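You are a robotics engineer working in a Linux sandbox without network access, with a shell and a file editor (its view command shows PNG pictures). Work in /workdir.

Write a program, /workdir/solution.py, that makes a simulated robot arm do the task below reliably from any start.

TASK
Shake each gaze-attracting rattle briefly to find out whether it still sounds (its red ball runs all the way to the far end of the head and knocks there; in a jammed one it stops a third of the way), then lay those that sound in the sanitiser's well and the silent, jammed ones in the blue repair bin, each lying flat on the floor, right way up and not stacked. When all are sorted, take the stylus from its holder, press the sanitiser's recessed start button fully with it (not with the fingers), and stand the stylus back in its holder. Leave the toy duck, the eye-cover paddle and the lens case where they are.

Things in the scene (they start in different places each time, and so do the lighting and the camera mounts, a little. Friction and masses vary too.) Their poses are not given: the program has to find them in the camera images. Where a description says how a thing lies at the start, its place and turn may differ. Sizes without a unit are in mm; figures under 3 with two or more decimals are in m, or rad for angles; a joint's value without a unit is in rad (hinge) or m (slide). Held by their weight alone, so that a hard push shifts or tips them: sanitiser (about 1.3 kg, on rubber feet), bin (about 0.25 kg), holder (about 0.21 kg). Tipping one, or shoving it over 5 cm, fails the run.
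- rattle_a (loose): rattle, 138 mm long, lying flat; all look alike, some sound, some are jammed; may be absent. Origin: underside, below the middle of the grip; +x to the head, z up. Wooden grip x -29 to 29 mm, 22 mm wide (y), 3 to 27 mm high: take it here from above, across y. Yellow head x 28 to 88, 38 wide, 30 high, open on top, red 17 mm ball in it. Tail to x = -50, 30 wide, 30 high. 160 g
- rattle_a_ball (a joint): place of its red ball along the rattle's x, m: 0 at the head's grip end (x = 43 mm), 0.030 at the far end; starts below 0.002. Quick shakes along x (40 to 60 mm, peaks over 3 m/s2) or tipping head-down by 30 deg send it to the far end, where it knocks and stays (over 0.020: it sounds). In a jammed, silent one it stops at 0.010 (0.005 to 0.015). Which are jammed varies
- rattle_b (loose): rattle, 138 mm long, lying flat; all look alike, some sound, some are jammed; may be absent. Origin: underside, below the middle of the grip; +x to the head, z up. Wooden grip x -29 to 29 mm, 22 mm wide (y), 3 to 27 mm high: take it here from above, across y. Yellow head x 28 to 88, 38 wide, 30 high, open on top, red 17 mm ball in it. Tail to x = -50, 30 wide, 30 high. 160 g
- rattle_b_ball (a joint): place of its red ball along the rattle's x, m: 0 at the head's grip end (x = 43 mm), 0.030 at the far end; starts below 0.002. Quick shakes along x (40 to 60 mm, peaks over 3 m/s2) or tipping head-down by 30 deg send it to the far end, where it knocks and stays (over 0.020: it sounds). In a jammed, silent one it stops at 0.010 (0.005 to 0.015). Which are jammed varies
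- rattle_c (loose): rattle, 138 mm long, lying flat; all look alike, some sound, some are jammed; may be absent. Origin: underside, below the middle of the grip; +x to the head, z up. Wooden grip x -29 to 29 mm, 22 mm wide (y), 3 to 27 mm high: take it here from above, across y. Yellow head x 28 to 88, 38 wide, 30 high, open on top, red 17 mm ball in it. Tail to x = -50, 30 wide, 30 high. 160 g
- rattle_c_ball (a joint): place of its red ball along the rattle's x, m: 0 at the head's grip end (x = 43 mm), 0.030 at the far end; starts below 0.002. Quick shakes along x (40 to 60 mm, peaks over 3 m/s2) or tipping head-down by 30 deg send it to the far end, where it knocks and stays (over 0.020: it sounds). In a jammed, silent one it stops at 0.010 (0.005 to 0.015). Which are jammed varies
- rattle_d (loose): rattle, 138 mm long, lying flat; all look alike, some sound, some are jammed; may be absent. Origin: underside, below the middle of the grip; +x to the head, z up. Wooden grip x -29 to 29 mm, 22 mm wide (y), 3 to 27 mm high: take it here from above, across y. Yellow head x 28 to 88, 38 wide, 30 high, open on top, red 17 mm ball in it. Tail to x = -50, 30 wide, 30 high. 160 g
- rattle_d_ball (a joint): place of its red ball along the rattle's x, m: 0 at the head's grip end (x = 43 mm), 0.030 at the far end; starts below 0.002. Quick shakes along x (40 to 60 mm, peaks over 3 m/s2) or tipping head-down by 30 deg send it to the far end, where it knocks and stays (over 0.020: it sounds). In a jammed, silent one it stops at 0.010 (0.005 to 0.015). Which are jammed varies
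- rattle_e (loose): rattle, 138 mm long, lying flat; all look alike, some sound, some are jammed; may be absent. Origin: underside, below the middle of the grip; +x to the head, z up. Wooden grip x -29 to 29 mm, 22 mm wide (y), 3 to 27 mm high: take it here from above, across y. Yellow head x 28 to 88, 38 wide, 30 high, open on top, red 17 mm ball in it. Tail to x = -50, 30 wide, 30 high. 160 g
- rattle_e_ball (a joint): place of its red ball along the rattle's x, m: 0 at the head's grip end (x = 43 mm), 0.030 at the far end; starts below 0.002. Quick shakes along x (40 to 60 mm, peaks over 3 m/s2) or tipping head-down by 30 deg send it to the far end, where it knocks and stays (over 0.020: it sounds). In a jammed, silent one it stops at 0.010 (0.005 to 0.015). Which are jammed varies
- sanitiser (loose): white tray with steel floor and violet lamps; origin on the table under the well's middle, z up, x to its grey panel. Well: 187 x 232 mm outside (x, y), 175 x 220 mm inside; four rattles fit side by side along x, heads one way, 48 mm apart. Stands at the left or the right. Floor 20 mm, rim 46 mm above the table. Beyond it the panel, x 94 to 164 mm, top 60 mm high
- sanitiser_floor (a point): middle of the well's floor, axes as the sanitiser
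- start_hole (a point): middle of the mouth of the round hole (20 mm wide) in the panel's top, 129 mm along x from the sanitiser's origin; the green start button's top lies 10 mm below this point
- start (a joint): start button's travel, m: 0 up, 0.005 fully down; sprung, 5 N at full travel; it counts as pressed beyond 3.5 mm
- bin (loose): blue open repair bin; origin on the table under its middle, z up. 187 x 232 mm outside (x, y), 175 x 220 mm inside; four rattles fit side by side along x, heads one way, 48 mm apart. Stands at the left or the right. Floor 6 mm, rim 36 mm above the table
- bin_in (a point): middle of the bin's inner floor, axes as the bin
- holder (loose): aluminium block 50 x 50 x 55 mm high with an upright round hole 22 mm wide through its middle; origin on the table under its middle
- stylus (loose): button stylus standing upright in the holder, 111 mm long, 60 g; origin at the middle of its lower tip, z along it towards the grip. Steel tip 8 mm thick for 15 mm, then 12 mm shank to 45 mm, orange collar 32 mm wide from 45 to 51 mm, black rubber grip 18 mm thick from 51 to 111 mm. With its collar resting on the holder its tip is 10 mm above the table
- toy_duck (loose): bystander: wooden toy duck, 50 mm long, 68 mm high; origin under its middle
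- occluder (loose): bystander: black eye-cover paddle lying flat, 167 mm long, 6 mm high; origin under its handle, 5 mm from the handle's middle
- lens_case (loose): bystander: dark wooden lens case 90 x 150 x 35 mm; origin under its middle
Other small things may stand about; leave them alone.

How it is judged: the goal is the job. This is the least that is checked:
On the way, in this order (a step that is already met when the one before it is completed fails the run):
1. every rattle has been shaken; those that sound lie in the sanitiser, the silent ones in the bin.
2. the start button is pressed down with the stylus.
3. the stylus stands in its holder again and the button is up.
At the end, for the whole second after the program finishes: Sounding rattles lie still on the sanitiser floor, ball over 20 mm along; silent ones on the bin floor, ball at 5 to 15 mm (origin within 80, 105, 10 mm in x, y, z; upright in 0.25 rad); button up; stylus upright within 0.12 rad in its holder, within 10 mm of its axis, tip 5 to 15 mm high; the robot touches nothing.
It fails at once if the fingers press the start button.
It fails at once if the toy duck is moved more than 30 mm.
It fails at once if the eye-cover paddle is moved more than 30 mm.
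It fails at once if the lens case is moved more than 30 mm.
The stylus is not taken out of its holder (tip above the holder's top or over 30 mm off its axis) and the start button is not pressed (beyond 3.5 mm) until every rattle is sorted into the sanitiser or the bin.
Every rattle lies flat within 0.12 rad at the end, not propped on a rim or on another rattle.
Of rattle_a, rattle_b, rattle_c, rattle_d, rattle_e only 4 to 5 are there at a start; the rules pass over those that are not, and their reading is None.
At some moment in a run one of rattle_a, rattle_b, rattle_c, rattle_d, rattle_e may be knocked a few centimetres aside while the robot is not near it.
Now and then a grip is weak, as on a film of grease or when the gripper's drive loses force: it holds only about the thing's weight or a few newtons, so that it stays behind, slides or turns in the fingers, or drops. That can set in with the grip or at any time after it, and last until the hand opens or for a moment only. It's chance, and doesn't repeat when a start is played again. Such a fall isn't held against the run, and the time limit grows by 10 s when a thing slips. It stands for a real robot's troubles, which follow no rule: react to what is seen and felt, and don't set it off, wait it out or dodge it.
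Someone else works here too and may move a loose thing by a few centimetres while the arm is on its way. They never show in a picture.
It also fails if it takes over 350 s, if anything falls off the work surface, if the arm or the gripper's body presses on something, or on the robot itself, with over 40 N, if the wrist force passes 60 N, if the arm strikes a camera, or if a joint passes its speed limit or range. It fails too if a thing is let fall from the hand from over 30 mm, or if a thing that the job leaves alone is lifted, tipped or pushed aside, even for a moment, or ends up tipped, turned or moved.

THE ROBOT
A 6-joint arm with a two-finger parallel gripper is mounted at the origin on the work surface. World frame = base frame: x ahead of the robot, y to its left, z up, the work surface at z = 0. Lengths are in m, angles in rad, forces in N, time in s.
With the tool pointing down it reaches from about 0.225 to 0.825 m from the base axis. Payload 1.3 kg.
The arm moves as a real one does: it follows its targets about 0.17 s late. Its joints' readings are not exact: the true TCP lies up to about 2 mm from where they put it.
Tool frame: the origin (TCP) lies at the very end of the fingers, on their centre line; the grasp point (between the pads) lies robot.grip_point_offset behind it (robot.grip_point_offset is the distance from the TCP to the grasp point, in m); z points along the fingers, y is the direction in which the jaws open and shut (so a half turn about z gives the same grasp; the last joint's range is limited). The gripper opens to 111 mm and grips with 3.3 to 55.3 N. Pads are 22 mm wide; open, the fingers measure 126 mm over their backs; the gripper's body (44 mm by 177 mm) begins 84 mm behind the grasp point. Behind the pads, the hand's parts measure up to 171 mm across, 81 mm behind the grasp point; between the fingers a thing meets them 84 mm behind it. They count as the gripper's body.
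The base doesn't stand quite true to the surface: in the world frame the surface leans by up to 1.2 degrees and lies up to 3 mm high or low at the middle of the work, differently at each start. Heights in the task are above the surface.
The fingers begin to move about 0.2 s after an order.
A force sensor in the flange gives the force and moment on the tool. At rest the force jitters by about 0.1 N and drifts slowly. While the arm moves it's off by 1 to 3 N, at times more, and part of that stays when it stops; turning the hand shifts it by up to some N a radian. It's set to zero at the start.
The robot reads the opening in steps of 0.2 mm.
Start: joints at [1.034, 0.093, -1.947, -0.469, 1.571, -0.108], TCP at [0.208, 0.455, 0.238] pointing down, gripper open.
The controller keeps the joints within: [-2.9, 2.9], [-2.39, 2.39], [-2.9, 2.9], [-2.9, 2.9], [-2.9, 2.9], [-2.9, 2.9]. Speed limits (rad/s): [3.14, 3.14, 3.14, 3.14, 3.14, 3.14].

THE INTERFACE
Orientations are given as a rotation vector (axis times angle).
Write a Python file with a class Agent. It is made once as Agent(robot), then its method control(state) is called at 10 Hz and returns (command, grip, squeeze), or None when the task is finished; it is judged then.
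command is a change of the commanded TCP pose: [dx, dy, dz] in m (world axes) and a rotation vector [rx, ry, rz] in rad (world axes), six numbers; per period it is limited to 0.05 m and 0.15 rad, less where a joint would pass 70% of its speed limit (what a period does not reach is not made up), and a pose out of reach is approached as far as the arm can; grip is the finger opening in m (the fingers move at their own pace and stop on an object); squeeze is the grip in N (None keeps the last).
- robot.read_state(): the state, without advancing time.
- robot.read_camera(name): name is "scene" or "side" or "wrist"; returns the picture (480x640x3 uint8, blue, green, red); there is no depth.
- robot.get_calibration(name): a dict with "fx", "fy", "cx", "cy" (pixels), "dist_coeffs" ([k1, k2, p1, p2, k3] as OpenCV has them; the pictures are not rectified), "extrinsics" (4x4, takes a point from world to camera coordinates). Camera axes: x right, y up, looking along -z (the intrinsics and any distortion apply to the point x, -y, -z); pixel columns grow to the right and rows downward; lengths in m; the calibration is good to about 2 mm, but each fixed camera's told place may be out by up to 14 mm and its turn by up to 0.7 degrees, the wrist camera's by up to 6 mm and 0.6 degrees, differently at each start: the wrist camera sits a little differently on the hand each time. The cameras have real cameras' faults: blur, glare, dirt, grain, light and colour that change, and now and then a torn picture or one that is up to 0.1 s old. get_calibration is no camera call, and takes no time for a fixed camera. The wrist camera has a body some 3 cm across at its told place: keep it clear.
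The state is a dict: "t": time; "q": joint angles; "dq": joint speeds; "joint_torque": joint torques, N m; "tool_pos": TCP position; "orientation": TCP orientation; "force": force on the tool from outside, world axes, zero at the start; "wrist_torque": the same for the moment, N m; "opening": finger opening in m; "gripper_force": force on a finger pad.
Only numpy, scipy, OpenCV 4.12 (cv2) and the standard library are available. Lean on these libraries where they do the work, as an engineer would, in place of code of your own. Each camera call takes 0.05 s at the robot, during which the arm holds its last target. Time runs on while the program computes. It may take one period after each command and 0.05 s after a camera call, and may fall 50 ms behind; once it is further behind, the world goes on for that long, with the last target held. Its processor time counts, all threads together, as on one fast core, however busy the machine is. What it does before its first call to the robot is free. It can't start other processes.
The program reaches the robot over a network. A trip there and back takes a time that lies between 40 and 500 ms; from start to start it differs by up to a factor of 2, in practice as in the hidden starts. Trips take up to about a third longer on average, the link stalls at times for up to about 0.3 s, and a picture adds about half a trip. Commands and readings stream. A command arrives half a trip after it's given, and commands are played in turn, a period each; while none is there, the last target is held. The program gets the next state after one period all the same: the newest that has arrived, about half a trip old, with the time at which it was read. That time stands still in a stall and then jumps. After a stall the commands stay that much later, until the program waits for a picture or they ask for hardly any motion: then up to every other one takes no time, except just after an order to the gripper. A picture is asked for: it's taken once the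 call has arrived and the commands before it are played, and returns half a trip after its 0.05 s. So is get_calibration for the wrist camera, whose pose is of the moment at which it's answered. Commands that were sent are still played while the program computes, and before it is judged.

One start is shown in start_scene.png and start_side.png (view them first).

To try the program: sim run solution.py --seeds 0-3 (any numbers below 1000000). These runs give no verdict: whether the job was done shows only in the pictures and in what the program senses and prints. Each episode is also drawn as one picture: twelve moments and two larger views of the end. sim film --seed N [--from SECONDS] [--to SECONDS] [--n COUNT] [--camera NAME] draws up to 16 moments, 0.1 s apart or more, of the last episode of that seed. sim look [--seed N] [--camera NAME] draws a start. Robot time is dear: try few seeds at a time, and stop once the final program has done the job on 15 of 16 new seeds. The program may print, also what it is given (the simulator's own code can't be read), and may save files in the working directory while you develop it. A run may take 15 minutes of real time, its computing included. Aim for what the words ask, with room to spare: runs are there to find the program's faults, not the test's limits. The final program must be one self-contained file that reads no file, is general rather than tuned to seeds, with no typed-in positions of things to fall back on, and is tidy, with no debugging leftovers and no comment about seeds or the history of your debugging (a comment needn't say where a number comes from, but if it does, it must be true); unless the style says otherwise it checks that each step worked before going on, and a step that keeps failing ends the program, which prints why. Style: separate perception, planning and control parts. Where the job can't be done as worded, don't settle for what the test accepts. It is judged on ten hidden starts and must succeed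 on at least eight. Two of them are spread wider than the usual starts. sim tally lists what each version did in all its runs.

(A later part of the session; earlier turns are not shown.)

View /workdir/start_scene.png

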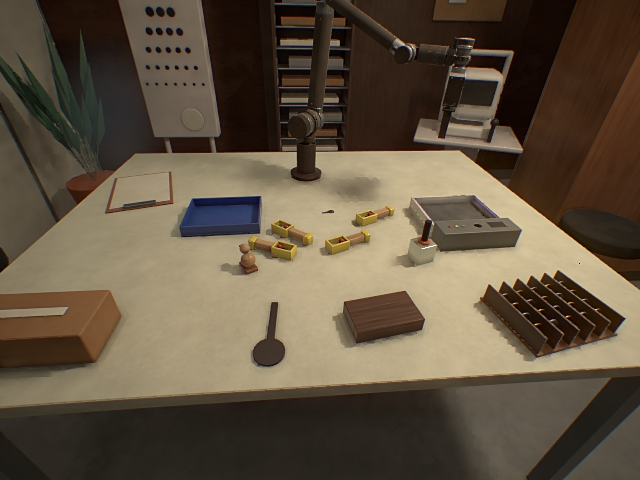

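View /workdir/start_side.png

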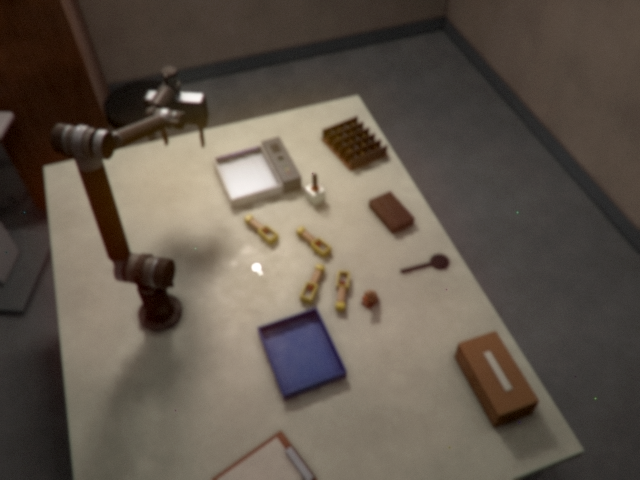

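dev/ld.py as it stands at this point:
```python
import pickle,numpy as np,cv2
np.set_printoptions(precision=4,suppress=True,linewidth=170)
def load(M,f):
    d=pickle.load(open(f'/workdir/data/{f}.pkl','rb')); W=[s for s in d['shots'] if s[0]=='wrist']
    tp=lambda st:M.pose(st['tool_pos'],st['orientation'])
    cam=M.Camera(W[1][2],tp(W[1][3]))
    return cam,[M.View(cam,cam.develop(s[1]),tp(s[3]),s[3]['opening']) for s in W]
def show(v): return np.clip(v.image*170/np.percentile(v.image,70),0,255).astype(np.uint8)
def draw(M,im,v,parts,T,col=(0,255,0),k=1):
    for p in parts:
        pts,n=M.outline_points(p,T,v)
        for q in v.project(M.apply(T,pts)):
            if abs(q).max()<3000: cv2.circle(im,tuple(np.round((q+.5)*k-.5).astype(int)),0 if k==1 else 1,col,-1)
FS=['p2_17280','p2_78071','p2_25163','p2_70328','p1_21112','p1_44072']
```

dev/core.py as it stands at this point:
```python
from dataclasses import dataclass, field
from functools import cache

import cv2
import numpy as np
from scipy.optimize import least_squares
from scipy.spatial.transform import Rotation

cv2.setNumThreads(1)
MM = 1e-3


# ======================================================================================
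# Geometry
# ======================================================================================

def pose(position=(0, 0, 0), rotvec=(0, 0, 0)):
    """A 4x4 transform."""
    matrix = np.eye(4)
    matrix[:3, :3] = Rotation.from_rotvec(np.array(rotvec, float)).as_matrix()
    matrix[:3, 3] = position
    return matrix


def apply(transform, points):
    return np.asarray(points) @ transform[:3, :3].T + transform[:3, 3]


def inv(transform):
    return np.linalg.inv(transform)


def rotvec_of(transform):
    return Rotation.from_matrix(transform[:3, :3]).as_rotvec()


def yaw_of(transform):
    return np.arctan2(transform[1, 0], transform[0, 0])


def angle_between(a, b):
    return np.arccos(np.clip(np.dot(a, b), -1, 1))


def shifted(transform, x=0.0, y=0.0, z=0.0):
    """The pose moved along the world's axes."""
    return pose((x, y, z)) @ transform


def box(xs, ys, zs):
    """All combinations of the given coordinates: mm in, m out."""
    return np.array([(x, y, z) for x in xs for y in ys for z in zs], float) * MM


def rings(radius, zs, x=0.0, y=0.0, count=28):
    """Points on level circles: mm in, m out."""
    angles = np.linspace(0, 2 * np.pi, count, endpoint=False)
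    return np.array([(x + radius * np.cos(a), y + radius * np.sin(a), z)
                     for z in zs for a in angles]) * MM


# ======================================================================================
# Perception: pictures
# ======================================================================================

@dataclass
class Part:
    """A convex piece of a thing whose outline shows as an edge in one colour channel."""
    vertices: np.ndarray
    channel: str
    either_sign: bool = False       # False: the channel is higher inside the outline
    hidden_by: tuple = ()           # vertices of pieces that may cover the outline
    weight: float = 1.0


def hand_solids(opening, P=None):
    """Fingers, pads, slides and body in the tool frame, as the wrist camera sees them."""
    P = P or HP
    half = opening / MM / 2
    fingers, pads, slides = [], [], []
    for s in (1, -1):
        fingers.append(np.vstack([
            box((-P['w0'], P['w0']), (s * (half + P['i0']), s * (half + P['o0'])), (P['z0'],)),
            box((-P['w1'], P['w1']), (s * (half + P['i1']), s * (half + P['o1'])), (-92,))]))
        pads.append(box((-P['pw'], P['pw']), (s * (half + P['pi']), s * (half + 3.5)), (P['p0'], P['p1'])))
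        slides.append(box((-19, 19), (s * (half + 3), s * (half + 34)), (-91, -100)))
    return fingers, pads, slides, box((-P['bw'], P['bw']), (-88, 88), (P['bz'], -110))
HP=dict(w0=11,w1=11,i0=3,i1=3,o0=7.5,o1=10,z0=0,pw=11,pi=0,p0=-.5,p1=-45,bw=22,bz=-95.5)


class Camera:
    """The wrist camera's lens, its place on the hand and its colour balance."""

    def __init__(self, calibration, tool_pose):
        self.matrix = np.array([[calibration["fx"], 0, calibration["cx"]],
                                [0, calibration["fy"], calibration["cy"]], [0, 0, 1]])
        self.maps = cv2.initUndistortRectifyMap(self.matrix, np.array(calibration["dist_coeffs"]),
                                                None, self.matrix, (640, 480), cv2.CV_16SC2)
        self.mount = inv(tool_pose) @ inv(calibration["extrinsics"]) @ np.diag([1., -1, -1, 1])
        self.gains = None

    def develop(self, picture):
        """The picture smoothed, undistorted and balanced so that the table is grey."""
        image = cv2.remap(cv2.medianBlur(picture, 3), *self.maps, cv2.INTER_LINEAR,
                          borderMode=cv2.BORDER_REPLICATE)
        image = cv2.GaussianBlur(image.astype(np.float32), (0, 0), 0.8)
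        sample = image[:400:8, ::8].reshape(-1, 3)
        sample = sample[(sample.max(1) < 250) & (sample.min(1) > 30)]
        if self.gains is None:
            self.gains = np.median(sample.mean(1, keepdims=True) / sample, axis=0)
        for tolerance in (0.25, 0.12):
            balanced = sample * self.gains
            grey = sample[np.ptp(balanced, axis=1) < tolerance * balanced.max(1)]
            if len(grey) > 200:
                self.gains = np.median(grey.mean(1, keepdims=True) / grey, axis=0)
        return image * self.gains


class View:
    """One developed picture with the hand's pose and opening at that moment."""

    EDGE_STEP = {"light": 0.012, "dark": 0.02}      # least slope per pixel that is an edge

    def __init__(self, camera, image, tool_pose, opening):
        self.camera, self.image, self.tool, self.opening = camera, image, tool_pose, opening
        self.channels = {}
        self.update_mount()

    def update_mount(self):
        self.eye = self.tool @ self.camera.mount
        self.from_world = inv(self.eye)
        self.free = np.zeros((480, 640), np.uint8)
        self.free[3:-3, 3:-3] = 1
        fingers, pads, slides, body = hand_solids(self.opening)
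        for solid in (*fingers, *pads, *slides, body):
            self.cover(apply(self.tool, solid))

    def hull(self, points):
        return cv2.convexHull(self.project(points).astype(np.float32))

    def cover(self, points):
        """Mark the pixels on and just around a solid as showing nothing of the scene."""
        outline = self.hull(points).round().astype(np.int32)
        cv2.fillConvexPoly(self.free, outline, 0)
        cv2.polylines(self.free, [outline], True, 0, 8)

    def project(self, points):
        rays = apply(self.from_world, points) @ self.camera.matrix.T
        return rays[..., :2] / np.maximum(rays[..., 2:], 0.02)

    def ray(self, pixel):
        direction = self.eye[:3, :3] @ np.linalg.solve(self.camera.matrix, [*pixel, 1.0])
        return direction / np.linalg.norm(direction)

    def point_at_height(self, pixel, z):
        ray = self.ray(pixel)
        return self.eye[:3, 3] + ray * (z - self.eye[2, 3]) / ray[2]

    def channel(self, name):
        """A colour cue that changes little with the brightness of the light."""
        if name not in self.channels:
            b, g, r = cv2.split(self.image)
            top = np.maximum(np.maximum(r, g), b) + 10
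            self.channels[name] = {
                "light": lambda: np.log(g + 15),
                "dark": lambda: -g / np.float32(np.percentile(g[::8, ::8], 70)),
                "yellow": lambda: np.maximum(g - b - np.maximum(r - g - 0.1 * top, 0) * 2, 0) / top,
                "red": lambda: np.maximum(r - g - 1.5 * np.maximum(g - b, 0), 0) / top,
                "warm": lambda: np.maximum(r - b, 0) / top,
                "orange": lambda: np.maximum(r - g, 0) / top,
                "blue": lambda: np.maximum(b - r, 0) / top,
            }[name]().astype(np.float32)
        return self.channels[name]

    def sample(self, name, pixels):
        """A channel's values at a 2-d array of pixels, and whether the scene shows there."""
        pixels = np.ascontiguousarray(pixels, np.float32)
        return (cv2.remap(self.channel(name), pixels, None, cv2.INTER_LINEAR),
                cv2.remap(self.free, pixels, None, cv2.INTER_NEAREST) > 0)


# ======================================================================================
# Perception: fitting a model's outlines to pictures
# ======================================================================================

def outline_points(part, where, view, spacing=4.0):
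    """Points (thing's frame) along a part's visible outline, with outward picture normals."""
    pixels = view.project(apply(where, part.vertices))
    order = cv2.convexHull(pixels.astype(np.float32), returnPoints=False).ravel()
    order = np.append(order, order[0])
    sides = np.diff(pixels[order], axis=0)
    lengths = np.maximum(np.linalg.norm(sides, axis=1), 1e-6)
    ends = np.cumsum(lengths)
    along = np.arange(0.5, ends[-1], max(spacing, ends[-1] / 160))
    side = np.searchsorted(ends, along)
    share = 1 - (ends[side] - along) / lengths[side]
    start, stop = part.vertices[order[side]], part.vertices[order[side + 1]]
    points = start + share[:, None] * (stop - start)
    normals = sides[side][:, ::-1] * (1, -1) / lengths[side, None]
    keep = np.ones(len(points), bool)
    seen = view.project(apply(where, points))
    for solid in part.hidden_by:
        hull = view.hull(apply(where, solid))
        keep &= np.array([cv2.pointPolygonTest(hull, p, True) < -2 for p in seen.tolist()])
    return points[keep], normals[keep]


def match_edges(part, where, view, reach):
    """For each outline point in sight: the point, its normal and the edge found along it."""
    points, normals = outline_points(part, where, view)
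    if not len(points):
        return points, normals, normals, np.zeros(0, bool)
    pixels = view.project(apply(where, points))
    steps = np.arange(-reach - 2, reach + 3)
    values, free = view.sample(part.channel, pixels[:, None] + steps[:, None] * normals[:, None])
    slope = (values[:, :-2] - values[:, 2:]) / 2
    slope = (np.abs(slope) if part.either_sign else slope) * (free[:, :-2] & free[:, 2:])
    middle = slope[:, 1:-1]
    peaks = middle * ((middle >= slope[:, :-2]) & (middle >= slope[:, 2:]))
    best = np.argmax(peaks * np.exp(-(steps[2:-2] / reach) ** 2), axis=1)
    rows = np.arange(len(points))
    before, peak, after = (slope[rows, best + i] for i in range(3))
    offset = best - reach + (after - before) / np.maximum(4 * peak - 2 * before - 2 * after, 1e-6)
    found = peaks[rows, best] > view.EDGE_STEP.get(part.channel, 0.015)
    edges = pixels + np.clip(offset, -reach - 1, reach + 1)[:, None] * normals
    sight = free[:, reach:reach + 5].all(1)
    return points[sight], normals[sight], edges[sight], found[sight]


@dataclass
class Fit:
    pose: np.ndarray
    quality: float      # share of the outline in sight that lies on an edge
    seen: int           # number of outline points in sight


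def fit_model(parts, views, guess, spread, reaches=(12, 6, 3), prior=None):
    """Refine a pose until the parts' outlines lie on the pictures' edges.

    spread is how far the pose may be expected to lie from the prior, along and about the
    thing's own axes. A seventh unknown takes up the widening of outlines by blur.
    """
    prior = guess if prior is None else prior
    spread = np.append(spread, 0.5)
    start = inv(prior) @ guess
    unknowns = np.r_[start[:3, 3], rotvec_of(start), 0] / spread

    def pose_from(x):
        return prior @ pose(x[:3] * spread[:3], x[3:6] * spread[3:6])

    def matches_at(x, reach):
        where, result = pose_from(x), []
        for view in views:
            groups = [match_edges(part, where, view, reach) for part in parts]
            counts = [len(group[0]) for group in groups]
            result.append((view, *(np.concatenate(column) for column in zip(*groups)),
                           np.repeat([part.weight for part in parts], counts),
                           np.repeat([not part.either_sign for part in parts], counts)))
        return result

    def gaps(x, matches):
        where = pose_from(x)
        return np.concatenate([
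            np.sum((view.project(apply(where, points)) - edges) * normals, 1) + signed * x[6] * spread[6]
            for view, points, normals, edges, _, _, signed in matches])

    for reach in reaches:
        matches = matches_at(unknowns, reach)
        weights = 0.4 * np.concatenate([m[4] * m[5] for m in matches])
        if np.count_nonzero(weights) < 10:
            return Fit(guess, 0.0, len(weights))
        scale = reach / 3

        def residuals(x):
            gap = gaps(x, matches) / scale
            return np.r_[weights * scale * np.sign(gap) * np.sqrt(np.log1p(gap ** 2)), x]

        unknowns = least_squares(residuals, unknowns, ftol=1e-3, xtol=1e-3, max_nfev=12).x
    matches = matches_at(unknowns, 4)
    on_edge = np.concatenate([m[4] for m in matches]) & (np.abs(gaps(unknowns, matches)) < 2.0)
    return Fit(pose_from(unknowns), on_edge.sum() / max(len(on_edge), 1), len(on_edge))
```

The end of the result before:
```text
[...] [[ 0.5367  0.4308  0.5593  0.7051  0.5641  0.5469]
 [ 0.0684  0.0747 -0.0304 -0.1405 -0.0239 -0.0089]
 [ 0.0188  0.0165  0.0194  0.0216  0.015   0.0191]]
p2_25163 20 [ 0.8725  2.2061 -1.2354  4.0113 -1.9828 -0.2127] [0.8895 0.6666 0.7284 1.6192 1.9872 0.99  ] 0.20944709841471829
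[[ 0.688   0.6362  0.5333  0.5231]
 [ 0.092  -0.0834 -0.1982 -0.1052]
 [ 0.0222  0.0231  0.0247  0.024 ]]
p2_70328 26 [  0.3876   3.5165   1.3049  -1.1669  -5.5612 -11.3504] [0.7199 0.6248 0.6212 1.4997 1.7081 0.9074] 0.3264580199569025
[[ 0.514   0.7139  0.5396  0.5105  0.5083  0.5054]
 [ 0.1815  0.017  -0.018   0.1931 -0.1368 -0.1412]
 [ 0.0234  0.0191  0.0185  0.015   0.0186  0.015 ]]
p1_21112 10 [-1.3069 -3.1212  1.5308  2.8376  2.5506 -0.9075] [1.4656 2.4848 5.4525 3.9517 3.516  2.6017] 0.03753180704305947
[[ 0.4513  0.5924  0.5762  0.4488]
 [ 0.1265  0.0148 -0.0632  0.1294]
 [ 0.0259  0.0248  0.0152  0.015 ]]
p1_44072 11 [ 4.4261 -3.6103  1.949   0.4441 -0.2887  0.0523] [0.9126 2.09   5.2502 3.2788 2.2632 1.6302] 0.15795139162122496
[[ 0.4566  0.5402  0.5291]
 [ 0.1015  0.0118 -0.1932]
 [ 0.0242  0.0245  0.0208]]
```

```bash
cd /workdir; cat > dev/a4.py <<'E'
import sys; sys.path.insert(0,'dev')
import core as M; from core import *; from ld import *
import time
def hparts(op,P=None):
    f,p,s,b=hand_solids(op,P)
    return [Part(f[i],'dark',hidden_by=(p[i],s[i],b)) for i in (0,1)]+[Part(p[i],'dark',hidden_by=(f[i],)) for i in (0,1)]+[Part(b,'dark',hidden_by=(*f,*s),weight=.5)]
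def sd(hull,q):
    h=hull; e=np.roll(h,-1,0)-h; n=e[:,::-1]*(1,-1)/np.linalg.norm(e,axis=1)[:,None]
    return np.max(np.einsum('qij,ij->qi',q[:,None]-h[None],n),1)
S=[]
mounts=pickle.load(open('data/mounts.pkl','rb'))
for f in FS:
    cam,V=load(M,f); obs=[];pts=[]; m0=cam.mount.copy(); cam.mount=mounts[f]
    for i,v in enumerate(V):
        v.update_mount()
        m=((v.channel('red')>0.3)&(v.free>0)).astype(np.uint8)
        n,l,s,c=cv2.connectedComponentsWithStats(m)
        for j in range(1,n):
            p=v.point_at_height(c[j],0.02); ray=v.ray(c[j]); d=np.linalg.norm(p-v.eye[:3,3]); cs=ray@v.eye[:3,2]
            ex=np.pi*(460*.0085/d)**2/cs**3
            if not .7<s[j,4]/ex<1.5 or ray[2]>-.87: continue
            k=[a for a,q in enumerate(pts) if np.linalg.norm(q-p)<0.008]
            if not k: pts.append(p);k=[len(pts)-1]
            obs.append((i,k[0],c[j]))
    HV=[View(cam,np.max([v.image/np.median(v.image) for v in V if v.opening>.11],0)*100,np.eye(4),.111054)]+[View(cam,v.image,np.eye(4),v.opening) for v in V if v.opening<.03]
    for h in HV:
        h.free[:]=1
    d=inv(m0)@cam.mount
    S.append(dict(cam=cam,V=V,obs=obs,pts=pts,m0=m0,HV=HV,x=np.r_[d[:3,3],rotvec_of(d),np.ravel(pts)]*1e3))
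keys=[k for k in HP if k not in('bz',)]; p0=np.array([HP[k] for k in keys]); x=np.r_[p0,*[s['x'] for s in S]]
offs=np.cumsum([len(keys)]+[len(s['x']) for s in S])
for reach in (20,10,5,3):
    P=dict(HP,**dict(zip(keys,x)))
    for s,o in zip(S,offs):
        s['cam'].mount=s['m0']@pose(x[o:o+3]*MM,x[o+3:o+6]*MM); s['E']=[]
        for h in s['HV']:
            h.update_mount(); h.free[:]=0;h.free[2:-2,2:-2]=1
            s['E'].append([(lambda m:m[2][m[3]])(match_edges(p,np.eye(4),h,reach)) for p in hparts(h.opening,P)])
    def res(x):
        P=dict(HP,**dict(zip(keys,x))); r=[(x[:len(keys)]-p0)/5]
        for s,o,o2 in zip(S,offs,offs[1:]):
            y=x[o:o2]*MM; m=s['m0']@pose(y[:3],y[3:6]); B=y[6:].reshape(-1,3); K=s['cam'].matrix
            for i,k,c in s['obs']:
                q=K@apply(inv(s['V'][i].tool@m),B[k]); r.append(2*(q[:2]/q[2]-c))
            r+=[y[:3]/.004,y[3:6]/.007,(B[:,2]-.02)/.03]
            for h,E in zip(s['HV'],s['E']):
                for p,e in zip(hparts(h.opening,P),E):
                    if not len(e): continue
                    q=apply(inv(m),p.vertices)@K.T;q=q[:,:2]/q[:,2:]
                    r.append(.5*sd(q[cv2.convexHull(q.astype('f'),returnPoints=False).ravel()],e))
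        return np.concatenate(r)
    r=least_squares(res,x,loss='soft_l1',f_scale=.5,max_nfev=8,diff_step=None);x=r.x
    print(reach,{k:round(float(v),2) for k,v in zip(keys,x)},np.median(abs(r.fun)))
P=dict(HP,**dict(zip(keys,x)));ims=[]
for f,s,o,o2 in zip(FS,S,offs,offs[1:]):
    print(x[o:o+6]); mounts[f]=s['cam'].mount
    for h in s['HV']:
        im=cv2.resize(show(h),None,fx=1.5,fy=1.5); draw(M,im,h,hparts(h.opening,P),np.eye(4),k=1.5); ims.append(im[390:])
cv2.imwrite('m.png',np.vstack([np.hstack(ims[i:i+2]) for i in range(0,12,2)]))
pickle.dump(mounts,open('data/mounts2.pkl','wb'))
E
time python3 dev/a4.py
```

View /workdir/m.png

```text
20 {'w0': 10.53, 'w1': 10.25, 'i0': 2.24, 'i1': 2.26, 'o0': 6.42, 'o1': 12.78, 'z0': 0.78, 'pw': 10.17, 'pi': -0.01, 'p0': 0.54, 'p1': -45.56, 'bw': 18.37} 0.3985693238243788
10 {'w0': 10.55, 'w1': 10.72, 'i0': 2.01, 'i1': 3.03, 'o0': 6.73, 'o1': 11.87, 'z0': 2.41, 'pw': 9.87, 'pi': -0.14, 'p0': 0.83, 'p1': -47.32, 'bw': 18.29} 0.17901037407144482
5 {'w0': 10.54, 'w1': 10.79, 'i0': 2.48, 'i1': 2.93, 'o0': 6.77, 'o1': 11.83, 'z0': 2.68, 'pw': 9.76, 'pi': -0.14, 'p0': 0.68, 'p1': -48.57, 'bw': 18.04} 0.13768491754978573
3 {'w0': 10.5, 'w1': 10.81, 'i0': 2.77, 'i1': 2.79, 'o0': 6.77, 'o1': 11.81, 'z0': 2.36, 'pw': 9.81, 'pi': -0.13, 'p0': 0.27, 'p1': -48.97, 'bw': 17.66} 0.12718140498440356
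[-1.0353 -5.1737  1.2718 -0.908  -2.577  -8.4225]
[-1.2024 -0.8247  5.5167  2.9609  4.2873 -1.6668]
[-0.409   2.0037 -1.5279  3.59    0.5365  2.454 ]
[-1.9014  3.9672  1.1129 -0.0772 -1.3299 -7.4265]
[-2.7257 -4.26    4.2018  1.4046  4.5924  4.022 ]
[ 3.7578 -3.1628  3.1524  1.6633  0.2394  1.7139]

real	0m9.843s
user	0m15.004s
sys	0m0.304s
```

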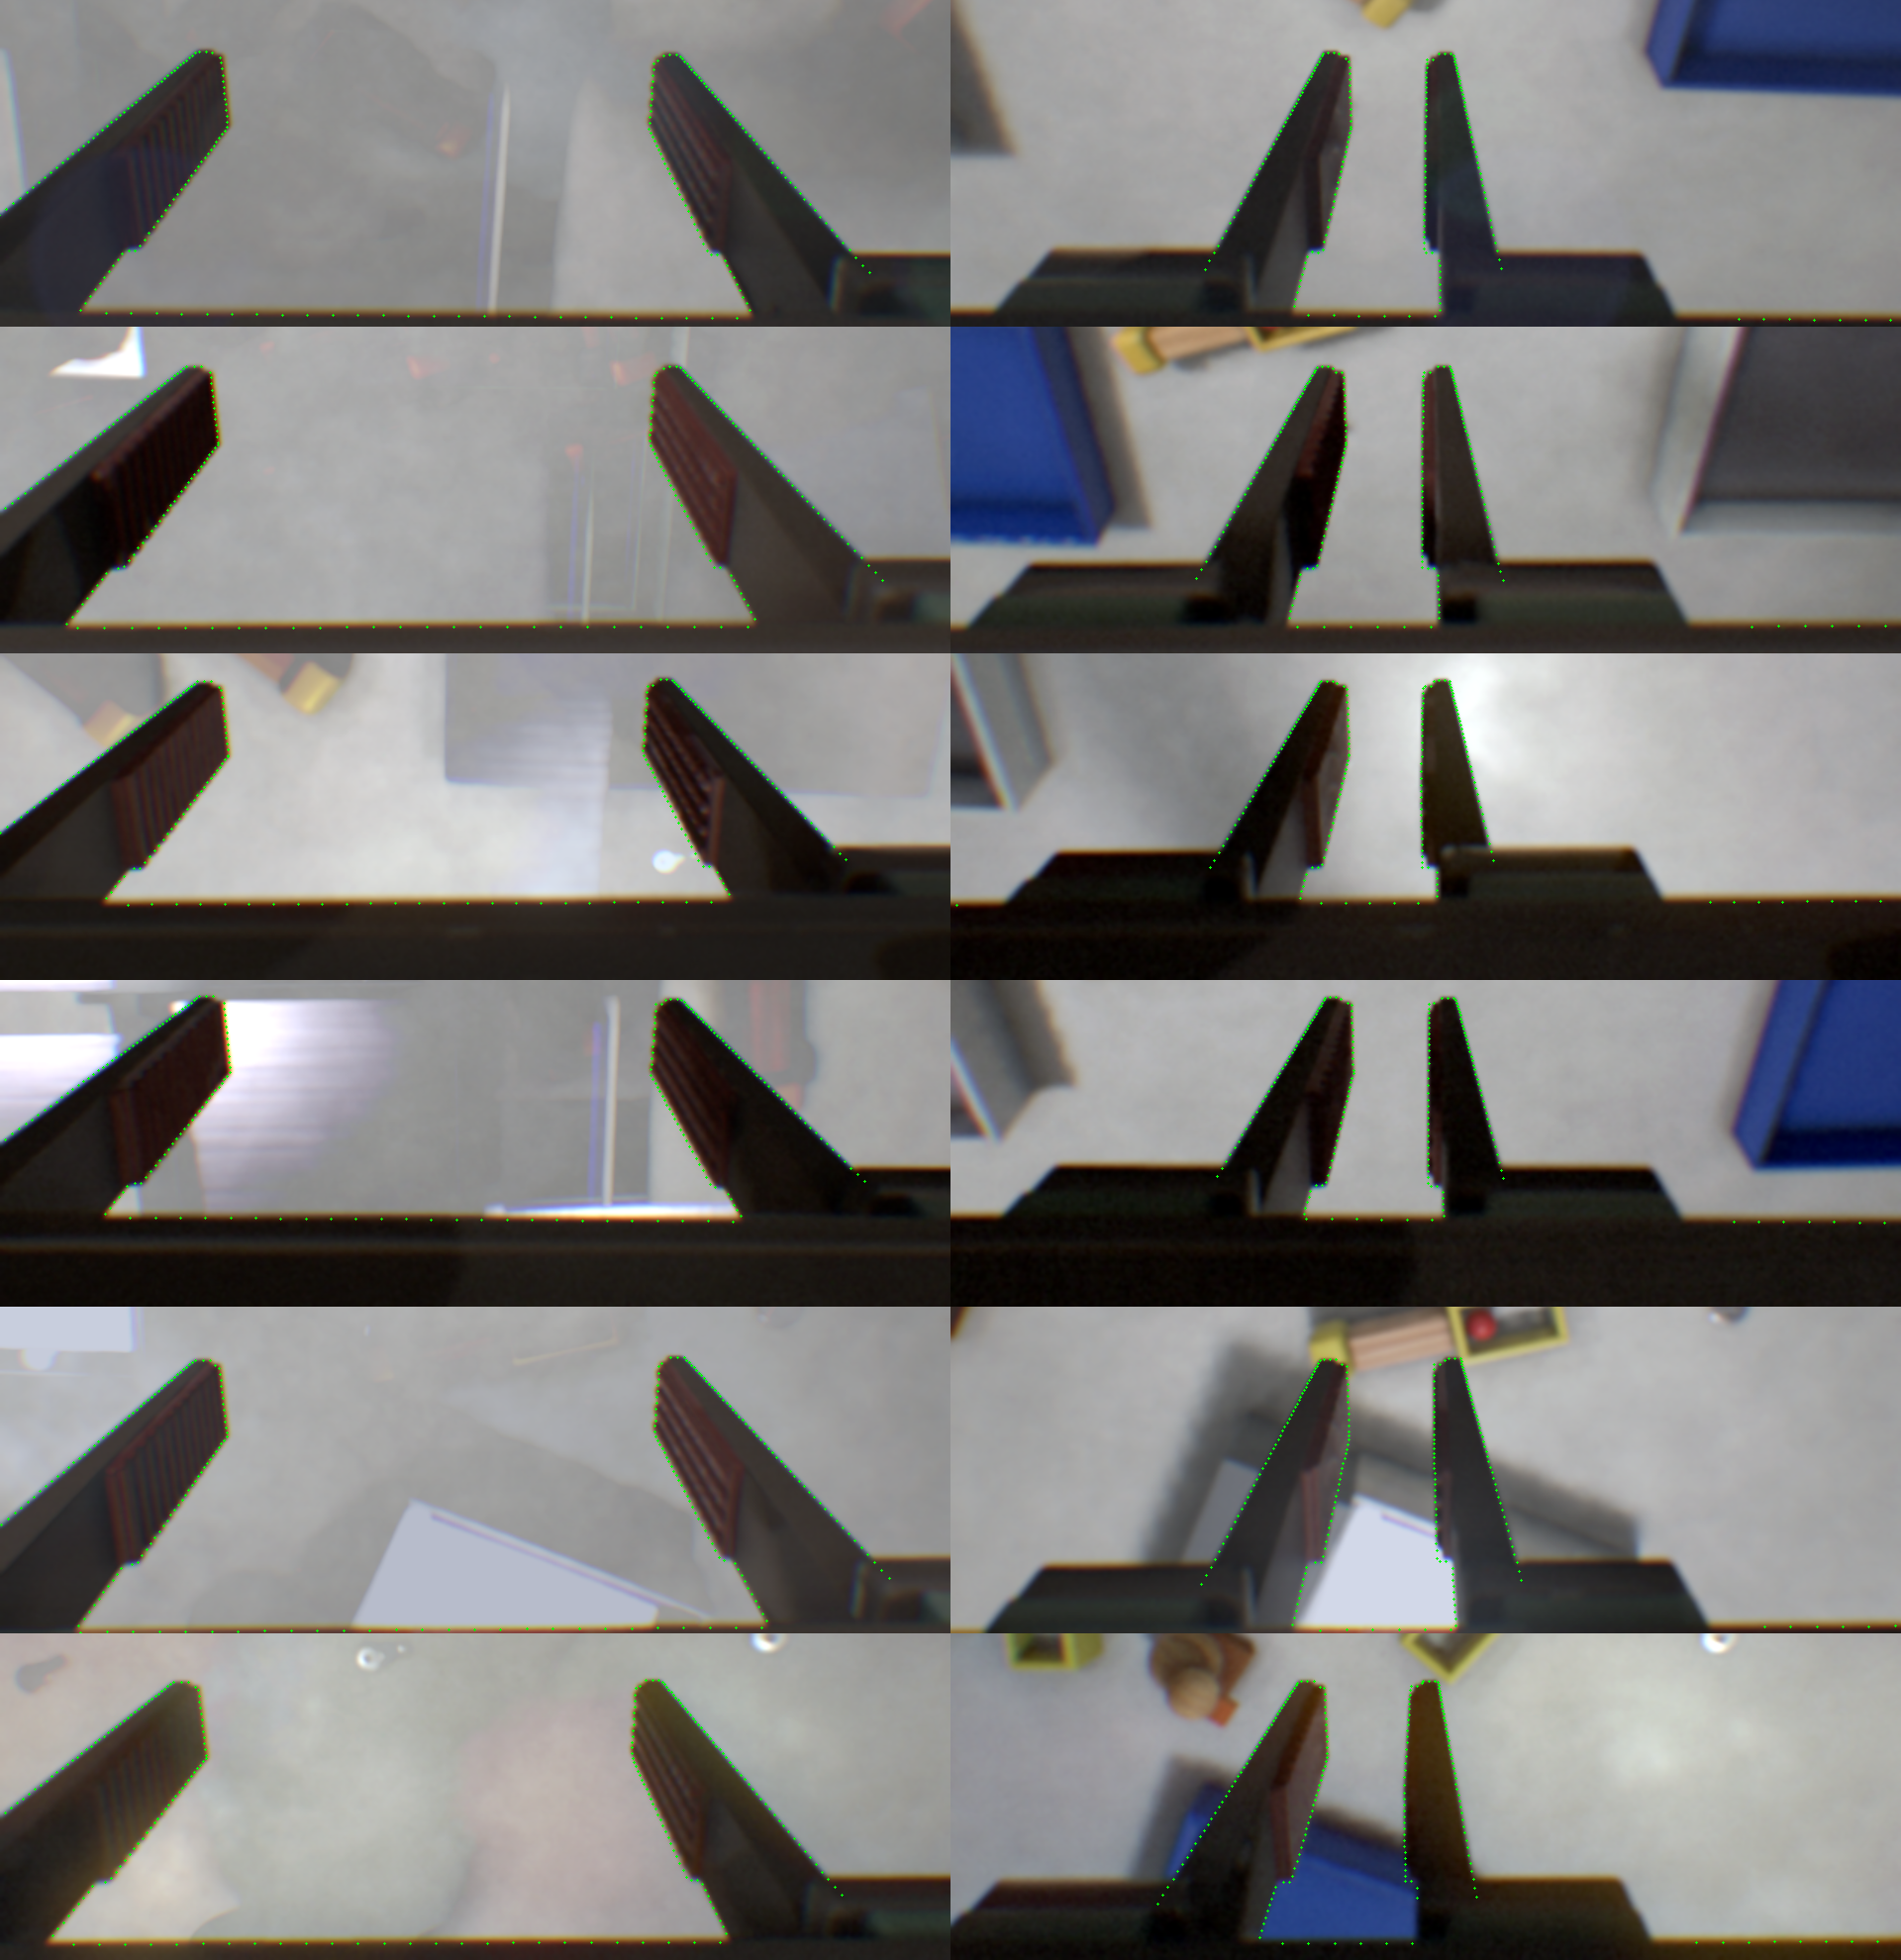

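```bash
cd /workdir; python3 - <<'E'
s=open('dev/core.py').read()
a=s.index('def hand_solids'); b=s.index('class Camera')
s=s[:a]+'''def hand_solids(opening):
    """Fingers, pads, slides and body in the tool frame, as the wrist camera sees them."""
    half = opening / MM / 2
    fingers, pads, slides = [], [], []
    for s in (1, -1):
        fingers.append(np.vstack([
            box((-10.5, 10.5), (s * (half + 2.8), s * (half + 6.8)), (2.4,)),
            box((-10.8, 10.8), (s * (half + 2.8), s * (half + 11.8)), (-92,))]))
        pads.append(box((-9.8, 9.8), (s * (half - 0.1), s * (half + 3.5)), (0.3, -49)))
        slides.append(box((-21, 21), (s * (half + 3), s * (half + 37)), (-91, -100)))
    return fingers, pads, slides, box((-17.7, 17.7), (-88, 88), (-95.5, -110))


'''+s[b:]
s+='''

def calibrate_mount(camera, views):
    """Correct the camera's told place on the hand from the outline of the open fingers."""
    brightest = np.max([view.image / np.median(view.image[::8, ::8]) for view in views], axis=0)
    view = View(camera, brightest * 100, inv(camera.mount), views[0].opening)
    view.free[3:-3, 3:-3] = 1
    fingers, pads, slides, body = hand_solids(view.opening)
    fingers, pads, slides, (body,) = ([apply(view.tool, solid) for solid in group]
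                                      for group in (fingers, pads, slides, [body]))
    parts = [Part(body, "dark", hidden_by=(*fingers, *slides), weight=0.5)]
    for finger, pad, slide in zip(fingers, pads, slides):
        parts += [Part(finger, "dark", hidden_by=(pad, slide, body)),
                  Part(pad, "dark", hidden_by=(finger,))]
    fit = fit_model(parts, [view], np.eye(4), [4 * MM] * 3 + [0.005] * 3, (45, 30, 15, 8, 4, 3))
    if fit.quality > 0.7:
        camera.mount = camera.mount @ inv(fit.pose)
        for view in views:
            view.update_mount()
    return fit
'''
open('dev/core.py','w').write(s)
E
cat > dev/a5.py <<'E'
import sys; sys.path.insert(0,'dev')
import core as M; from core import *; from ld import *
import time,copy
mounts=pickle.load(open('data/mounts2.pkl','rb'));VV={}
for f in FS:
    cam,V=load(M,f); m0=cam.mount.copy(); t=time.time(); fit=calibrate_mount(cam,[v for v in V[:6] if v.opening>.11]);VV[f]=V
    for v in V: v.update_mount()
    d=cam.mount@inv(mounts[f]); print(f,fit.quality,fit.seen,d[:3,3]*1e3,rotvec_of(d)*1e3,time.time()-t)
D=[]
for i in range(8,32):
    c=copy.copy(cam);c.mount=m0.copy();c.gains=None
    v=View(c,c.develop(cv2.imread(f'data/looks/look_{i}.png')),np.eye(4),.111054); fit=calibrate_mount(c,[v]); d=inv(fit.pose);D.append(np.r_[d[:3,3]*1e3,rotvec_of(d)*1e3,fit.quality])
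D=np.array(D);print(D.mean(0),D.std(0),D.min(0),D.max(0),sep='\n')
def rect(v,x,y,z,h,k=4):
    g=np.arange(-h,h,1/k)*MM; X,Y=np.meshgrid(x-g,y-g,indexing='ij')
    return cv2.remap(show(v),v.project(np.dstack([X,Y,X*0+z])).astype('f'),None,cv2.INTER_CUBIC)
V=VV['p2_25163']; p=V[11].point_at_height((283,185),.068);print(p)
a=rect(V[11],p[0],p[1],.068,120); p=V[0].point_at_height((245,155),.054); b=rect(V[0],p[0],p[1],.054,160,3)
V=VV['p2_78071'];p=V[9].point_at_height((200,125),.033); c=rect(V[9],p[0],p[1],.033,80,6)
V=VV['p1_21112'];p=V[5].point_at_height((120,210),.066); d=rect(V[5],p[0],p[1],.066,60,8)
cv2.imwrite('m.png',np.vstack([np.hstack([a,b]),np.hstack([c,d])]))
E
python3 dev/a5.py
```

View /workdir/m.png

```text
p2_17280 0.990990990990991 222 [-0.1448 -0.0252 -1.    ] [ 1.0644 -4.0396  2.673 ] 0.05852341651916504
p2_78071 0.9861751152073732 217 [-0.0774 -0.0815 -0.5946] [ 3.1684 -0.9792  3.5732] 0.04076385498046875
p2_25163 0.9758454106280193 207 [-0.0068 -0.1727 -1.0657] [ 0.9043 -2.1545 -0.4454] 0.05643033981323242
p2_70328 0.9903381642512077 207 [ 0.0049  0.0758 -0.5911] [0.0996 0.26   3.6033] 0.05616307258605957
p1_21112 0.9902912621359223 206 [-0.0348 -0.0741 -0.5219] [ 2.218  -1.03    1.3366] 0.05431532859802246
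p1_44072 0.986046511627907 215 [ 0.0231 -0.1319 -0.5823] [ 0.1818 -0.6954 -1.7105] 0.05542945861816406
[ 0.2007 -1.6427  3.7495 -0.4845 -1.5808 -3.0901  0.9713]
[2.1974 2.8715 2.3578 2.3284 2.7535 2.8632 0.0427]
[-3.8969 -5.2891 -0.6484 -4.9191 -7.4366 -7.794   0.7934]
[4.6484 4.5709 7.4742 4.4302 2.2226 2.8566 1.    ]
[0.5539 0.3407 0.068 ]
```

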